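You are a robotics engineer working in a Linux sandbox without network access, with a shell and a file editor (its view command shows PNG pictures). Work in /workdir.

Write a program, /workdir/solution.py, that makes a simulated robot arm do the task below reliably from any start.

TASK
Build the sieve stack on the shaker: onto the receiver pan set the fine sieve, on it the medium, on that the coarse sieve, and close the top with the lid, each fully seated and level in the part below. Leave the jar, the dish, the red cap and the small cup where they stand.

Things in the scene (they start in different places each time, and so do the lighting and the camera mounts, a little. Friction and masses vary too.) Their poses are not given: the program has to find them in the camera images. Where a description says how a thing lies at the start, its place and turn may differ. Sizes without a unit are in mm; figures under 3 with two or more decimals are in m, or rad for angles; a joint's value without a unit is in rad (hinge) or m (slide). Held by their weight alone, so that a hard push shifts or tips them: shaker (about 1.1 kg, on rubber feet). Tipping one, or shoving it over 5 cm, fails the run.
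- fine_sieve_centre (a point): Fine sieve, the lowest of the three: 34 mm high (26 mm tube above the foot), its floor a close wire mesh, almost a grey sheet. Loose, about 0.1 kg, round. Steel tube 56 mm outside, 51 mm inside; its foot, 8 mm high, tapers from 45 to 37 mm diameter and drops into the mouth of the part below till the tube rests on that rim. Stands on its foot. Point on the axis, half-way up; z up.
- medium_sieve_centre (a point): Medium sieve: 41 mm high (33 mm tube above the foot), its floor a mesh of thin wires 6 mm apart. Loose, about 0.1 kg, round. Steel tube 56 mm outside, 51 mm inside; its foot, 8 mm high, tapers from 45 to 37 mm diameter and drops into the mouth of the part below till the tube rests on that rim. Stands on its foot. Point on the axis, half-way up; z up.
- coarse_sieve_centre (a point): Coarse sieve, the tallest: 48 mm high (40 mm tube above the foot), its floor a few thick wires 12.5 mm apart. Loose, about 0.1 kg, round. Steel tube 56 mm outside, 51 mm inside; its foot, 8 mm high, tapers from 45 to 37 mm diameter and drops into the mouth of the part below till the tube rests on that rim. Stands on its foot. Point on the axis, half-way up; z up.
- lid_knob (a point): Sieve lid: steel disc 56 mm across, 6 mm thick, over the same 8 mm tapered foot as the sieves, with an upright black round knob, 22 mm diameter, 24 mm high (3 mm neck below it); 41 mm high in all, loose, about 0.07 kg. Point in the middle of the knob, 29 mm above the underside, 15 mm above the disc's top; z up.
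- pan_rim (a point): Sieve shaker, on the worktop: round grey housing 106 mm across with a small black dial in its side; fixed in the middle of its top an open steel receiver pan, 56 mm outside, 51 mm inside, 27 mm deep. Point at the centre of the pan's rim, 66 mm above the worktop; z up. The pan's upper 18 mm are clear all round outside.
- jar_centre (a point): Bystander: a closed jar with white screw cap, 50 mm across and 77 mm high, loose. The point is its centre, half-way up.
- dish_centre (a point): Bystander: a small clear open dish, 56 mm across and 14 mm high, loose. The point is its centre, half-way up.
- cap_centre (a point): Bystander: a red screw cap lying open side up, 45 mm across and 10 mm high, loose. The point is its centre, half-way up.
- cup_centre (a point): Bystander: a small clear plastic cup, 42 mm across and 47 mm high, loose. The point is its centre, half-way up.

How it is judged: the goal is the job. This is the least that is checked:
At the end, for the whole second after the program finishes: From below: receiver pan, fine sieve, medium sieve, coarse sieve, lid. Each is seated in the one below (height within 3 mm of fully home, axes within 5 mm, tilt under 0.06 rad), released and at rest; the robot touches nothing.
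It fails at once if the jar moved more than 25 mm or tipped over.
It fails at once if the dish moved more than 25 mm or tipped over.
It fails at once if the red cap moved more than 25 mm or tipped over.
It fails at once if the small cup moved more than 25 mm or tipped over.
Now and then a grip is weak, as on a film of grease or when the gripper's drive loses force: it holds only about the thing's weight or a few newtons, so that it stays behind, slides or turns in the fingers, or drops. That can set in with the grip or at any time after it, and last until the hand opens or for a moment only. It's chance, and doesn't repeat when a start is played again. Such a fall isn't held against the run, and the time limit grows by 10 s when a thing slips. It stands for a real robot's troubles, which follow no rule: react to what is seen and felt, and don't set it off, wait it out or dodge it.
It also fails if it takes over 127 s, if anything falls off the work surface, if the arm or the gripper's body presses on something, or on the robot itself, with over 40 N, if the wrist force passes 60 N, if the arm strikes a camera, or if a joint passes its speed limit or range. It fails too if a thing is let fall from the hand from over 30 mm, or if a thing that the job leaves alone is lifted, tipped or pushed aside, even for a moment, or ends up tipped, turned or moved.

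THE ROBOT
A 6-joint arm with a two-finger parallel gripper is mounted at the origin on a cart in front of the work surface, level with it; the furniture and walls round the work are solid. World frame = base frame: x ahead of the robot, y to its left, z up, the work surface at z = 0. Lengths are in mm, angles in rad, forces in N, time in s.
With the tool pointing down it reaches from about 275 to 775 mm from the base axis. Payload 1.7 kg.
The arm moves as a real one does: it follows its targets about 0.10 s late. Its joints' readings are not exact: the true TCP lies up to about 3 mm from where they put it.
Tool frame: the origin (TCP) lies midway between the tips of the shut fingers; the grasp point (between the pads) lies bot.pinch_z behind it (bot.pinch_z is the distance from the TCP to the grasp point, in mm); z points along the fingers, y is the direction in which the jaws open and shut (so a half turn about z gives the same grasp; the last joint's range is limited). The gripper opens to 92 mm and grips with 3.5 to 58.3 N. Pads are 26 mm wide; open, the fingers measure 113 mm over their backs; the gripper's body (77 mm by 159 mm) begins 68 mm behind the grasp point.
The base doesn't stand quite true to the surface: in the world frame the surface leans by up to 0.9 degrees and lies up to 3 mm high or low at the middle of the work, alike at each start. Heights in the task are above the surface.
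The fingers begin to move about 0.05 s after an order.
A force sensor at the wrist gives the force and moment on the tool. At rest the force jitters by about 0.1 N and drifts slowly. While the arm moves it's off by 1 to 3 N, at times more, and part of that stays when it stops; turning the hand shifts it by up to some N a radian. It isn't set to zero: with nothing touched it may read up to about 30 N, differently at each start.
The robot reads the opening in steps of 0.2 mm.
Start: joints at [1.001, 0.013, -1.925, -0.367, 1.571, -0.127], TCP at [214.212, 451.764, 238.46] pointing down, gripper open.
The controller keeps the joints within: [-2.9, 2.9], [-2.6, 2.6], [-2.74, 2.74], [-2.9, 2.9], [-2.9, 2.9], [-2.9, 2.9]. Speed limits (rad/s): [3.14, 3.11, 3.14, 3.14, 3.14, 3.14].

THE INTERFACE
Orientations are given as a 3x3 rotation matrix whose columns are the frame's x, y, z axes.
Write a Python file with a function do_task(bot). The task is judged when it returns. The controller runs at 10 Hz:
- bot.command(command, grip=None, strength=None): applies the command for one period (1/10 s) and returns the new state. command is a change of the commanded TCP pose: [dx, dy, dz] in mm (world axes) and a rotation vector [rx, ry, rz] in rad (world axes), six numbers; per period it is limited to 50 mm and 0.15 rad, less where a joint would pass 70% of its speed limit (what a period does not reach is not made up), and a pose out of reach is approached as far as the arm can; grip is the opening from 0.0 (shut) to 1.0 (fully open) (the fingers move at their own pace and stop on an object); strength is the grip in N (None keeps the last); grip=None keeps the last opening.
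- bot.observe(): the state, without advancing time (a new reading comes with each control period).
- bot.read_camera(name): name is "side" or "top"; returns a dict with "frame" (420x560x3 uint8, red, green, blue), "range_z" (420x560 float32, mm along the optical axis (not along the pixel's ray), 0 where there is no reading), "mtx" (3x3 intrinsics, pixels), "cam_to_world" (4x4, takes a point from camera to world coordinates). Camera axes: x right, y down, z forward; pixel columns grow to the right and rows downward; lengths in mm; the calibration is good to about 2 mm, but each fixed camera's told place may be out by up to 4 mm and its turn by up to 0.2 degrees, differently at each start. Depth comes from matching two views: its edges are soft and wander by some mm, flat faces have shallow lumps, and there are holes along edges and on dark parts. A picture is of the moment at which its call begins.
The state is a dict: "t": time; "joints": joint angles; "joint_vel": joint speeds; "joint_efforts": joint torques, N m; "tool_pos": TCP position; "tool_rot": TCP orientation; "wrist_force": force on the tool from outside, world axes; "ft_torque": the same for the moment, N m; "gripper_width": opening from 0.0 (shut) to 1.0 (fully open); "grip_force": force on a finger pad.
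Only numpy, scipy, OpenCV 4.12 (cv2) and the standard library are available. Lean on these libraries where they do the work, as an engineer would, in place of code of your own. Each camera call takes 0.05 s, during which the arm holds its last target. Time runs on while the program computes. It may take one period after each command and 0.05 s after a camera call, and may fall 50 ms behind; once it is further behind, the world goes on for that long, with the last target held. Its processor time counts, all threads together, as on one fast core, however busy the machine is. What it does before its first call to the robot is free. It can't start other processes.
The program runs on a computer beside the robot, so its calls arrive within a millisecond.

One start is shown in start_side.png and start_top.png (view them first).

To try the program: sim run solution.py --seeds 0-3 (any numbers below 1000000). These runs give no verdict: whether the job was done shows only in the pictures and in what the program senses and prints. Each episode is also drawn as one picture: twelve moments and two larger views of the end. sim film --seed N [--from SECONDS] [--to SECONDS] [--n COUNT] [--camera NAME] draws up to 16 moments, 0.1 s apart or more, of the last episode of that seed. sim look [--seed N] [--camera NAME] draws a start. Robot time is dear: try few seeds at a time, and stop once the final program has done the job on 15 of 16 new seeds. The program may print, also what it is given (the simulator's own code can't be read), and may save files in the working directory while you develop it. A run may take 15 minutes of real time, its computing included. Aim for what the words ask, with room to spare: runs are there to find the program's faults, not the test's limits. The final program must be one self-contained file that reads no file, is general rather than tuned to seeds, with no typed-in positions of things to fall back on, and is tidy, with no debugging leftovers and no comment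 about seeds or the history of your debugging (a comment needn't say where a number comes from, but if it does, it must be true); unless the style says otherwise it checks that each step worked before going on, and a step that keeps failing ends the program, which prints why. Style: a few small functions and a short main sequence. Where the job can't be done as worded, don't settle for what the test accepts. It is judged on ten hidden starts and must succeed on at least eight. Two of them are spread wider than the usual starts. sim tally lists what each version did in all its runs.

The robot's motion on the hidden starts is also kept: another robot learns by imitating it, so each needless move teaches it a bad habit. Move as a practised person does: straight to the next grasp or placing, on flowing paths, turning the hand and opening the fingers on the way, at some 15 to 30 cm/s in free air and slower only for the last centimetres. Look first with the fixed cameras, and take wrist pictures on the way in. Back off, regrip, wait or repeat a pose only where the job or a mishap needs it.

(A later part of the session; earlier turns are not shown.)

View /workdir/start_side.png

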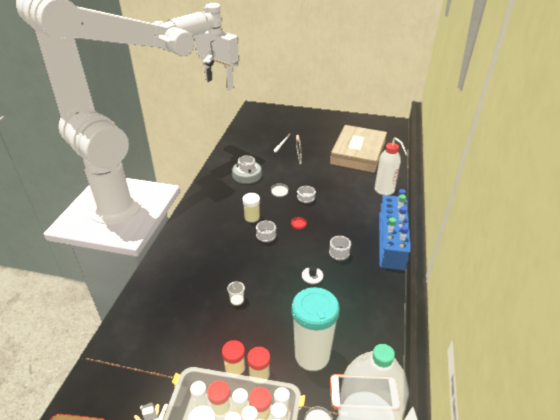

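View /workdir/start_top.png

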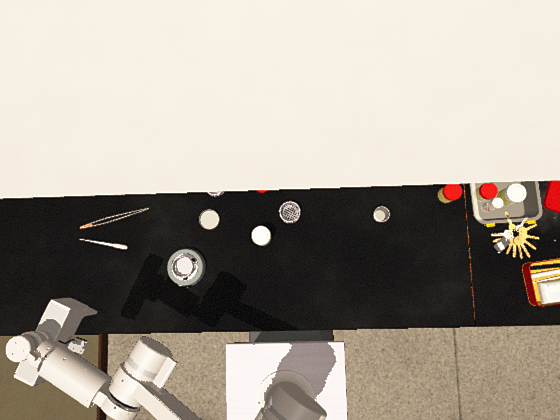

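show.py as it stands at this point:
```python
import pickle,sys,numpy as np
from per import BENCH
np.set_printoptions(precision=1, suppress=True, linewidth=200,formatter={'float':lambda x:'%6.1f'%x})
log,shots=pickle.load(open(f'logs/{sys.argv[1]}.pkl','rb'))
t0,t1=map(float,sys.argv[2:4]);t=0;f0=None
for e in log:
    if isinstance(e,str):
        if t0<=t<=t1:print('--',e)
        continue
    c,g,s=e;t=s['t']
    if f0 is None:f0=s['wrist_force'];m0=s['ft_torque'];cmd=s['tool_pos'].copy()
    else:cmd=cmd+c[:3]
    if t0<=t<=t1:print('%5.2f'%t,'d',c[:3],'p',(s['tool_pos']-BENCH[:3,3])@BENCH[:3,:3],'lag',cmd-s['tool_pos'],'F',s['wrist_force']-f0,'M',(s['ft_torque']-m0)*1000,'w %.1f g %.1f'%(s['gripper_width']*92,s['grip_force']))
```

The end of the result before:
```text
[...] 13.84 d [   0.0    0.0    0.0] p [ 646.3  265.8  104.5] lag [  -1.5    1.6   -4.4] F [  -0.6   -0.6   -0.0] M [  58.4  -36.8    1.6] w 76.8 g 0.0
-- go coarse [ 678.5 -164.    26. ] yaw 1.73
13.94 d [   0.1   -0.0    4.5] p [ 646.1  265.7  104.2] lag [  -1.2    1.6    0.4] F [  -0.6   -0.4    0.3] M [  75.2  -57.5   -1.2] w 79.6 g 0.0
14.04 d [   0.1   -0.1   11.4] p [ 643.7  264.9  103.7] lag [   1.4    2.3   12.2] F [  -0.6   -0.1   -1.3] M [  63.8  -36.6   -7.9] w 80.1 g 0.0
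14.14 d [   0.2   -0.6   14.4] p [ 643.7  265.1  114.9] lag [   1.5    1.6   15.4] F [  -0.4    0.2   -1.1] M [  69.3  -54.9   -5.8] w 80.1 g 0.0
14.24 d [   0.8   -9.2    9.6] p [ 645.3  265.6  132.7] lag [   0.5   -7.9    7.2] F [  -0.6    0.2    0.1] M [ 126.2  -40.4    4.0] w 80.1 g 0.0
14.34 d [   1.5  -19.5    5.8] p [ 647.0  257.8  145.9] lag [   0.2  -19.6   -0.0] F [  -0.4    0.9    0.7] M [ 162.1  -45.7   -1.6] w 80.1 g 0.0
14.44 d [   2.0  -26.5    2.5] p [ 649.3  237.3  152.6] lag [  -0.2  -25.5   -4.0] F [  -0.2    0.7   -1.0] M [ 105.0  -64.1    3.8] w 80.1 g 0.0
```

```bash
cd /workdir; python3 show.py 87173 16.3 27 | cut -c1-6,30-56,85- | awk '{l[NR]=$0} /--/{for(i=NR-6;i<=NR+4;i++)k[i]=1} END{for(i=1;i<=NR;i++)if(k[i])print l[i]}' ; python3 show.py 87173 0 27 | grep -e --; echo; python3 show.py 32768 0 27 | cut -c1-6,30-56,85-| awk '{l[NR]=$0} /--/{for(i=NR-2;i<=NR+1;i++)k[i]=1} END{for(i=1;i<=NR;i++)if(k[i])print l[i]}'
```

View /workdir/pics/film_22_1.png

```text
16.34 ] p [ 678.6 -163.8   30.2]  [  -0.1   -0.9   -0.2] M [  55.1  -38.9    6.5] w 80.1 g 0.0
-- clo
16.44 ] p [ 678.6 -163.8   27.4]  [  -0.7   -0.9   -0.3] M [  65.8  -43.9   -5.1] w 74.2 g 0.0
16.54 ] p [ 678.7 -163.9   27.0]  [  -0.7    0.1   -0.4] M [ 156.7  -26.0   -3.9] w 54.5 g 20.0
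-- car
16.64 ] p [ 678.7 -163.9   26.9]  [  -0.2   -0.3   -0.8] M [  72.8  -60.1   -1.6] w 54.5 g 20.0
16.74 ] p [ 677.5 -163.5   28.5]  [  -0.4   -0.2   -2.1] M [  70.3  -38.4   -4.4] w 54.5 g 20.0
16.84 ] p [ 677.3 -163.2   40.3]  [   0.4   -1.1   -1.9] M [ -14.2  -49.1    0.6] w 54.5 g 20.0
16.94 ] p [ 678.1 -157.1   58.4]  [   0.0   -2.4   -1.3] M [ -45.2  -60.9    4.6] w 54.5 g 20.0
18.34 ] p [ 651.3  210.3  194.6]  [  -0.6   -0.3    0.4] M [  73.8  -37.8   -2.8] w 54.5 g 20.0
18.44 ] p [ 649.6  235.8  194.9]  [  -1.6    0.9   -0.3] M [ 117.9  -34.1    2.0] w 54.5 g 20.0
18.54 ] p [ 647.8  254.3  190.2]  [  -1.3    0.4    0.4] M [ 153.8  -29.9    5.7] w 54.5 g 20.0
18.64 ] p [ 646.9  263.3  179.8]  [  -0.8    1.0   -1.0] M [ 135.0  -38.5   -0.1] w 54.5 g 20.0
18.74 ] p [ 646.8  264.6  169.0]  [  -0.3   -0.6   -0.3] M [  70.2  -46.3   -5.2] w 54.5 g 20.0
18.84 ] p [ 646.0  264.2  160.9]  [  -0.9    0.2   -1.7] M [  57.4  -46.1   -3.0] w 54.5 g 20.0
-- sea
18.94 ] p [ 646.3  264.4  157.5]  [  -0.1   -0.4   -1.0] M [  61.1  -48.9    2.2] w 54.5 g 20.0
19.04 ] p [ 646.5  265.0  156.0]  [  -0.6   -0.6   -0.9] M [  60.9  -52.0   -5.8] w 54.5 g 20.0
19.14 ] p [ 646.5  265.4  154.2]  [  -0.6   -0.7   -0.8] M [  71.9  -37.9    4.8] w 54.5 g 20.0
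19.24 ] p [ 646.3  265.6  151.8]  [  -0.9   -0.3   -0.8] M [  63.8  -42.7   -2.5] w 54.5 g 20.0
19.34 ] p [ 646.2  265.6  149.5]  [  -0.5   -0.6   -1.6] M [  57.0  -45.2    0.9] w 54.5 g 20.0
19.44 ] p [ 646.2  265.7  147.4]  [  -0.5   -0.2   -1.1] M [  61.0  -37.4   -0.3] w 54.5 g 20.0
19.54 ] p [ 646.2  265.7  145.4]  [  -0.3   -0.6   -0.7] M [  69.4  -46.9   -2.3] w 54.5 g 20.0
19.64 ] p [ 646.4  265.8  143.8]  [  -1.5   -0.5    5.6] M [ -62.1  255.0    6.7] w 54.5 g 20.0
-- hol
19.74 ] p [ 647.1  266.0  143.7]  [  -1.8   -1.0    6.8] M [ -56.1  346.1   -3.1] w 54.5 g 20.0
19.84 ] p [ 647.2  266.1  143.8]  [  -1.4   -0.8    6.1] M [ -51.7  309.3   -5.2] w 54.5 g 20.0
19.94 ] p [ 647.2  266.1  143.7]  [  -1.6   -0.8    6.2] M [ -55.1  339.2   -3.9] w 54.5 g 20.0
-- ope
20.04 ] p [ 647.0  266.0  143.2]  [  -0.5   -0.6    0.8] M [  65.8  -55.9   -1.3] w 60.3 g 0.0
20.14 ] p [ 646.2  265.7  141.4]  [  -0.4   -0.8   -0.1] M [  64.0  -38.4    4.1] w 76.8 g 0.0
-- go  yaw 1.73
20.24 ] p [ 646.0  265.7  141.0]  [  -0.4   -0.5    0.3] M [  67.6  -62.4   -3.3] w 73.8 g 0.0
20.34 ] p [ 643.9  265.0  140.7]  [   0.3   -0.8   -3.5] M [  48.2 -208.2  -15.7] w 54.7 g 3.4
20.44 ] p [ 643.8  265.2  151.4]  [  -0.6    0.3   -1.1] M [  66.9  -53.9   -7.8] w 54.7 g 19.9
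20.54 ] p [ 645.3  265.8  168.4]  [  -0.4    0.1    0.1] M [ 114.6  -64.9   -9.0] w 54.7 g 19.9
21.44 ] p [ 671.0   82.3   89.1]  [  -1.1   -1.0   -0.0] M [  30.8  -42.7    1.3] w 54.7 g 19.9
21.54 ] p [ 672.9   67.0   70.1]  [  -1.4   -0.8   -0.3] M [ -14.1  -52.1    1.0] w 54.7 g 19.9
21.64 ] p [ 678.9   60.5   60.6]  [  -5.4    1.4   40.0] M [ 315.3 1414.5    7.9] w 54.7 g 20.1
21.74 ] p [ 682.4   59.6   54.1]  [  -6.7   -0.6   39.1] M [ -20.9 1653.0   12.8] w 54.9 g 20.2
21.84 ] p [ 682.6   59.4   46.1]  [  -4.5   -0.8   38.2] M [ -54.0 1367.5   23.0] w 54.7 g 19.9
21.94 ] p [ 682.7   59.4   40.8]  [  -4.9   -0.6   38.4] M [ -59.0 1329.2   11.1] w 54.5 g 20.0
-- clo
22.04 ] p [ 682.8   59.4   38.0]  [  -3.8   -0.8   37.7] M [ -13.4 1030.3   13.8] w 54.5 g 19.9
-- car
22.14 ] p [ 682.8   59.3   37.7]  [  -3.6   -0.8   37.1] M [ -18.0 1017.5   11.3] w 54.5 g 19.9
22.24 ] p [ 681.1   59.3   37.8]  [   2.7   -0.6   15.8] M [  10.5 -470.2    9.3] w 54.5 g 19.9
22.34 ] p [ 674.1   59.4   38.7]  [  -0.6   -0.0   -2.6] M [  66.4   -3.6   -5.8] w 54.5 g 20.0
22.44 ] p [ 670.9   59.7   51.7]  [  -1.0   -0.3   -2.3] M [  16.2  -55.8   -7.7] w 54.5 g 20.0
23.34 ] p [ 652.7  219.9  223.5]  [   0.0    0.1    0.2] M [  89.7  -36.4    0.3] w 54.5 g 20.0
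23.44 ] p [ 650.4  241.6  228.6]  [  -0.8    0.6    0.1] M [  99.6  -41.7   -6.7] w 54.5 g 20.0
23.54 ] p [ 647.5  256.8  222.4]  [  -0.3    1.0   -1.4] M [ 125.7   20.6   -6.0] w 54.5 g 20.0
23.64 ] p [ 646.8  263.5  211.8]  [  -0.7    0.7   -1.4] M [ 124.7  -51.1   -5.4] w 54.5 g 20.0
23.74 ] p [ 645.9  264.2  200.8]  [  -0.5   -0.0   -1.3] M [  78.3  -45.2   -2.4] w 54.5 g 20.0
23.84 ] p [ 645.7  264.2  194.6]  [   0.0   -0.4   -1.0] M [  57.7  -44.7   -6.1] w 54.5 g 20.0
-- sea
23.94 ] p [ 646.2  264.7  192.2]  [   0.3   -0.4   -0.9] M [  75.9  -46.9  -12.1] w 54.5 g 20.0
24.04 ] p [ 646.4  265.2  190.8]  [  -0.6   -0.2   -1.1] M [  71.3  -48.6   -9.6] w 54.5 g 20.0
24.14 ] p [ 646.4  265.5  189.0]  [  -0.3   -0.3   -0.7] M [  65.9  -50.8    2.5] w 54.5 g 20.0
24.24 ] p [ 646.2  265.6  186.7]  [   0.3   -0.5   -0.8] M [  61.2  -44.7    3.6] w 54.5 g 20.0
24.34 ] p [ 646.2  265.6  184.5]  [  -0.4   -0.8   -0.5] M [  57.9  -47.9    2.4] w 54.5 g 20.0
24.44 ] p [ 646.1  265.7  182.4]  [  -0.7   -0.7   -0.8] M [  56.5  -37.4   -0.2] w 54.5 g 20.0
24.54 ] p [ 646.1  265.7  180.4]  [  -0.5   -0.5   -0.6] M [  71.7  -40.5    0.4] w 54.5 g 20.0
24.64 ] p [ 646.1  265.7  178.4]  [  -0.3   -0.1   -0.9] M [  66.6  -46.5   -5.8] w 54.5 g 20.0
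24.74 ] p [ 646.1  265.7  176.3]  [  -0.8   -0.8   -0.9] M [  68.9  -37.0  -13.1] w 54.5 g 20.0
24.84 ] p [ 646.1  265.7  174.3]  [   0.2   -0.3   -1.0] M [  64.2  -48.2   -2.1] w 54.5 g 20.0
-- hol
24.94 ] p [ 646.0  265.7  172.5]  [  -0.3   -0.2   -1.4] M [  67.2  -49.6   -7.0] w 54.5 g 20.0
25.04 ] p [ 646.0  265.7  172.1]  [  -0.3   -0.6   -0.9] M [  54.8  -37.4   -4.0] w 54.5 g 20.0
25.14 ] p [ 646.0  265.7  172.1]  [  -0.3   -0.6   -0.9] M [  70.9  -44.1   -8.8] w 54.5 g 20.0
-- ope
25.24 ] p [ 646.0  265.7  172.1]  [  -0.3   -0.5   -0.8] M [  64.0  -52.6   -0.6] w 54.5 g 20.0
25.34 ] p [ 645.8  265.6  172.1]  [  -0.6   -0.5   -0.9] M [  70.2  -72.1   -0.8] w 54.5 g 20.0
25.44 ] p [ 644.4  265.2  176.3]  [  -0.7   -0.4   -2.6] M [  66.2  -49.7  -10.4] w 54.5 g 20.0
25.54 ] p [ 645.8  265.8  190.0]  [   0.3   -0.9   -1.6] M [  68.9  -68.3   -5.8] w 54.5 g 20.0
25.64 ] p [ 646.4  266.2  203.3]  [  -0.8   -0.4   -1.1] M [  58.8  -50.5    3.6] w 54.5 g 20.0
25.74 ] p [ 646.2  266.3  213.6]  [  -0.8   -0.2   -0.4] M [  70.0  -41.3   -7.5] w 54.5 g 20.0
25.84 ] p [ 645.9  266.3  223.1]  [  -0.3   -0.8   -0.8] M [  61.7  -45.4   -2.2] w 54.5 g 20.0
25.94 ] p [ 645.9  266.5  233.1]  [  -0.1   -0.6   -1.1] M [  65.1  -48.2   -6.1] w 54.5 g 20.0
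26.04 ] p [ 645.8  266.6  243.2]  [  -0.8   -1.4   -1.2] M [  63.3  -53.1   -9.2] w 54.5 g 20.0
-- cam
-- cam
-- cam side
-- cam side
-- cam top
-- go fine [ 556. -224.   15.] yaw 1.63
-- close
-- carry [646.  265.5  73. ]
-- seat
-- hold
-- open
-- go medium [404.5 160.5  20. ] yaw 1.73
-- close
-- carry [646.  265.5 104. ]
-- seat
-- hold
-- open
-- go coarse [ 678.5 -164.    26. ] yaw 1.73
-- close
-- carry [646.  265.5 143. ]
-- seat
-- hold
-- open
-- go lid [673.5  59.5  21. ] yaw 1.73
-- close
-- carry [646.  265.5 178. ]
-- seat
-- hold
-- open
-- cam side
-- cam top

-- cam
-- cam
-- cam
-- go ] yaw 1.63
 0.93 ] p [ 211.2  454.0  229.9]  [   0.0    0.0    0.0] M [   0.0    0.0    0.0] w 86.5 g 0.0
 3.53 ] p [ 520.1  -43.3   25.1]  [  -0.4   -0.4   -0.3] M [ -53.4  -71.8   64.4] w 80.1 g 0.0
 3.63 ] p [ 519.9  -43.3   19.2]  [   1.2   -0.4   -0.7] M [ -44.1  -65.4   67.5] w 80.1 g 0.0
-- clo
 3.73 ] p [ 520.1  -43.5   16.2]  [   1.0   -0.3   -0.3] M [ -45.1  -77.1   67.8] w 74.2 g 0.0
 3.83 ] p [ 520.4  -43.6   15.8]  [   0.9   -0.3   -0.4] M [ -44.8  -77.7   60.0] w 54.7 g 20.0
-- car
 3.93 ] p [ 520.5  -43.6   15.9]  [   0.6   -0.3   -1.0] M [ -44.5  -84.7   67.3] w 54.7 g 20.0
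 5.53 ] p [ 526.4  243.8  100.4]  [   1.5   -0.4   -0.3] M [ -42.6  -86.8   65.5] w 54.7 g 20.0
 5.63 ] p [ 525.3  243.8   92.5]  [   1.2    0.1   -0.8] M [ -49.4  -72.2   67.7] w 54.7 g 20.0
-- sea
 5.73 ] p [ 524.8  244.3   88.4]  [   0.8   -0.0   -0.7] M [ -39.1  -73.2   58.6] w 54.7 g 20.0
 6.33 ] p [ 524.2  245.5   75.4]  [   0.7   -0.3   -0.8] M [ -44.8  -66.1   70.3] w 54.7 g 20.0
 6.43 ] p [ 524.7  245.6   74.0]  [  -0.4   -0.7    9.3] M [-169.1  360.6   68.1] w 54.7 g 20.0
-- hol
 6.53 ] p [ 525.7  246.0   74.0]  [  -0.8   -1.2   12.0] M [-197.3  434.4   63.4] w 54.7 g 20.0
 6.63 ] p [ 525.8  246.0   74.0]  [  -0.9   -1.2   11.6] M [-202.1  445.2   72.4] w 54.7 g 20.0
 6.73 ] p [ 525.7  246.0   74.0]  [  -1.0   -1.3   11.6] M [-213.3  465.3   58.0] w 54.7 g 20.0
-- ope
 6.83 ] p [ 525.4  245.9   73.4]  [   1.3   -0.2    0.8] M [ -39.9 -108.1   68.7] w 60.5 g 0.0
 6.93 ] p [ 524.8  245.7   72.0]  [   0.6   -0.3   -0.2] M [ -45.3  -63.5   59.9] w 76.8 g 0.0
-- go  20. ] yaw 1.63
 7.03 ] p [ 523.9  245.4   71.2]  [   1.4   -0.3    0.3] M [ -44.0  -94.0   63.4] w 79.6 g 0.0
 9.23 ] p [ 532.7 -170.0   29.5]  [   1.3   -0.3    0.3] M [ -41.6  -76.7   75.8] w 80.1 g 0.0
 9.33 ] p [ 532.4 -170.9   24.1]  [   0.9   -0.5    0.2] M [ -40.1  -74.4   62.5] w 80.1 g 0.0
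-- clo
 9.43 ] p [ 532.1 -171.7   21.0]  [   1.0   -0.3    0.0] M [ -48.6  -73.3   62.3] w 74.2 g 0.0
 9.53 ] p [ 531.9 -172.3   20.5]  [   0.8   -0.4   -0.8] M [ -43.6  -69.8   64.9] w 56.5 g 20.0
-- car
 9.63 ] p [ 531.8 -172.6   20.6]  [   1.0   -0.3   -1.2] M [ -44.7  -74.4   68.1] w 56.5 g 20.0
11.63 ] p [ 525.7  243.9  130.4]  [   0.3   -0.6   -1.0] M [ -33.5  -72.8   66.2] w 56.5 g 20.0
11.73 ] p [ 524.5  243.8  122.2]  [   1.0   -0.9   -1.3] M [ -54.7  -57.3   62.1] w 56.5 g 20.0
-- sea
11.83 ] p [ 524.4  244.3  118.6]  [   0.9   -0.5   -0.5] M [ -47.2  -70.5   69.1] w 56.5 g 20.0
12.43 ] p [ 524.2  245.4  106.4]  [   1.0   -0.8   -0.6] M [ -40.4  -77.2   62.5] w 56.5 g 20.0
12.53 ] p [ 524.2  245.5  104.5]  [  -0.7   -1.0    5.7] M [-137.6  266.1   68.1] w 56.5 g 20.0
-- hol
12.63 ] p [ 525.3  245.9  104.4]  [  -0.6   -1.0    9.6] M [-168.6  374.3   66.1] w 56.5 g 20.0
12.73 ] p [ 525.4  245.9  104.5]  [  -0.5   -0.9    8.4] M [-162.4  333.8   68.1] w 56.5 g 20.0
12.83 ] p [ 525.4  245.9  104.5]  [  -0.5   -0.9    8.3] M [-173.1  332.5   72.7] w 56.5 g 20.0
-- ope
12.93 ] p [ 525.2  245.8  104.1]  [   1.3   -0.2    1.3] M [ -32.1  -90.0   69.6] w 62.4 g 0.0
13.03 ] p [ 524.5  245.6  102.8]  [   0.8   -0.4    0.3] M [ -50.2  -71.5   65.5] w 77.2 g 0.0
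-- go . ] yaw 1.63
13.13 ] p [ 524.1  245.4  102.3]  [   1.3   -0.0    1.0] M [ -42.1  -86.1   61.0] w 79.6 g 0.0
14.53 ] p [ 543.2   75.4   36.2]  [   0.6   -0.0   -0.4] M [ -47.8  -65.0   67.9] w 80.1 g 0.0
14.63 ] p [ 543.3   75.3   30.7]  [   1.1   -0.3   -0.0] M [ -38.4  -79.6   72.0] w 80.1 g 0.0
-- clo
14.73 ] p [ 543.3   75.2   27.6]  [   0.7   -0.3    0.0] M [ -54.3  -78.7   67.2] w 74.2 g 0.0
14.83 ] p [ 543.3   75.2   27.1]  [   0.4   -0.6   -0.9] M [ -61.2    3.2   66.6] w 55.1 g 20.0
-- car
14.93 ] p [ 543.2   75.1   27.0]  [   1.1   -0.3   -0.6] M [ -39.8  -89.6   69.1] w 55.1 g 20.0
16.33 ] p [ 524.4  243.9  166.7]  [   1.1   -0.4   -1.0] M [ -38.0  -70.7   59.4] w 55.1 g 20.0
16.43 ] p [ 523.8  243.9  159.8]  [   0.9   -0.4   -1.3] M [ -51.3  -71.3   64.6] w 55.1 g 20.0
-- sea
16.53 ] p [ 524.2  244.5  157.2]  [   0.7   -0.3   -1.3] M [ -40.4  -78.3   57.0] w 55.1 g 20.0
17.13 ] p [ 524.2  245.5  145.4]  [   0.8   -0.2   -1.0] M [ -47.4  -74.7   69.5] w 55.1 g 20.0
17.23 ] p [ 524.8  245.7  144.3]  [   0.4   -0.8    4.7] M [-114.0  175.8   66.5] w 55.1 g 20.0
-- hol
17.33 ] p [ 525.7  246.1  144.2]  [  -0.7   -1.2    8.7] M [-147.1  426.3   69.7] w 55.1 g 20.0
17.43 ] p [ 525.8  246.1  144.2]  [  -0.5   -1.0    8.6] M [-146.3  417.1   61.3] w 55.1 g 20.0
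17.53 ] p [ 525.8  246.1  144.2]  [  -0.4   -1.1    8.4] M [-152.2  433.7   71.5] w 55.1 g 20.0
-- ope
17.63 ] p [ 525.5  246.0  143.6]  [   1.0   -0.5    1.0] M [ -41.3  -87.1   64.7] w 60.9 g 0.0
17.73 ] p [ 524.4  245.6  141.7]  [   1.1   -0.1   -0.1] M [ -47.9  -67.1   63.4] w 77.0 g 0.0
-- go  yaw 1.63
17.83 ] p [ 523.9  245.4  141.0]  [   1.2   -0.1    0.4] M [ -50.5  -84.2   55.0] w 73.8 g 0.0
19.23 ] p [ 667.1  274.9   46.7]  [  -3.7   -1.2   37.1] M [   4.1 1353.3   64.6] w 54.7 g 19.9
19.33 ] p [ 667.2  274.9   41.4]  [  -4.4   -0.9   37.5] M [  21.9 1330.7   69.2] w 54.5 g 19.9
-- clo
19.43 ] p [ 667.2  274.8   38.4]  [  -3.0   -0.5   37.0] M [  51.8 1049.1   68.5] w 54.5 g 19.9
-- car
19.53 ] p [ 667.3  274.8   38.1]  [  -2.6   -0.5   36.3] M [  57.3  995.4   65.8] w 54.5 g 19.9
20.93 ] p [ 523.3  245.5  204.4]  [   0.8   -1.0   -1.3] M [ -44.7  -58.7   70.7] w 54.5 g 20.0
21.03 ] p [ 524.2  245.7  197.7]  [   1.1   -0.4   -1.3] M [ -47.7  -80.4   62.3] w 54.5 g 20.0
-- sea
21.13 ] p [ 524.2  245.6  193.0]  [   0.8   -0.1   -1.5] M [ -46.5  -61.2   67.8] w 54.5 g 20.0
21.93 ] p [ 524.1  245.5  176.4]  [   1.0   -0.2   -1.2] M [ -35.0  -71.4   66.5] w 54.5 g 20.0
22.03 ] p [ 524.1  245.5  174.4]  [   1.0   -0.3   -1.2] M [ -47.0  -69.5   62.9] w 54.5 g 20.0
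-- hol
22.13 ] p [ 524.0  245.4  172.5]  [   1.2   -0.2   -1.4] M [ -43.8  -71.3   61.4] w 54.5 g 20.0
22.23 ] p [ 524.0  245.4  172.1]  [   1.1   -0.4   -0.9] M [ -43.4  -75.8   63.3] w 54.5 g 20.0
22.33 ] p [ 524.0  245.4  172.1]  [   0.9   -0.4   -0.8] M [ -48.0  -73.2   73.0] w 54.5 g 20.0
-- ope
22.43 ] p [ 524.0  245.4  172.1]  [   1.0   -0.5   -0.9] M [ -42.5  -71.1   62.6] w 54.5 g 20.0
23.13 ] p [ 524.0  246.2  232.5]  [   0.4   -0.5   -2.1] M [ -50.7  -65.9   60.9] w 54.5 g 20.0
23.23 ] p [ 524.0  246.4  242.6]  [   1.2   -0.6   -0.9] M [ -40.3  -77.5   70.2] w 54.5 g 20.0
-- cam
-- cam
```

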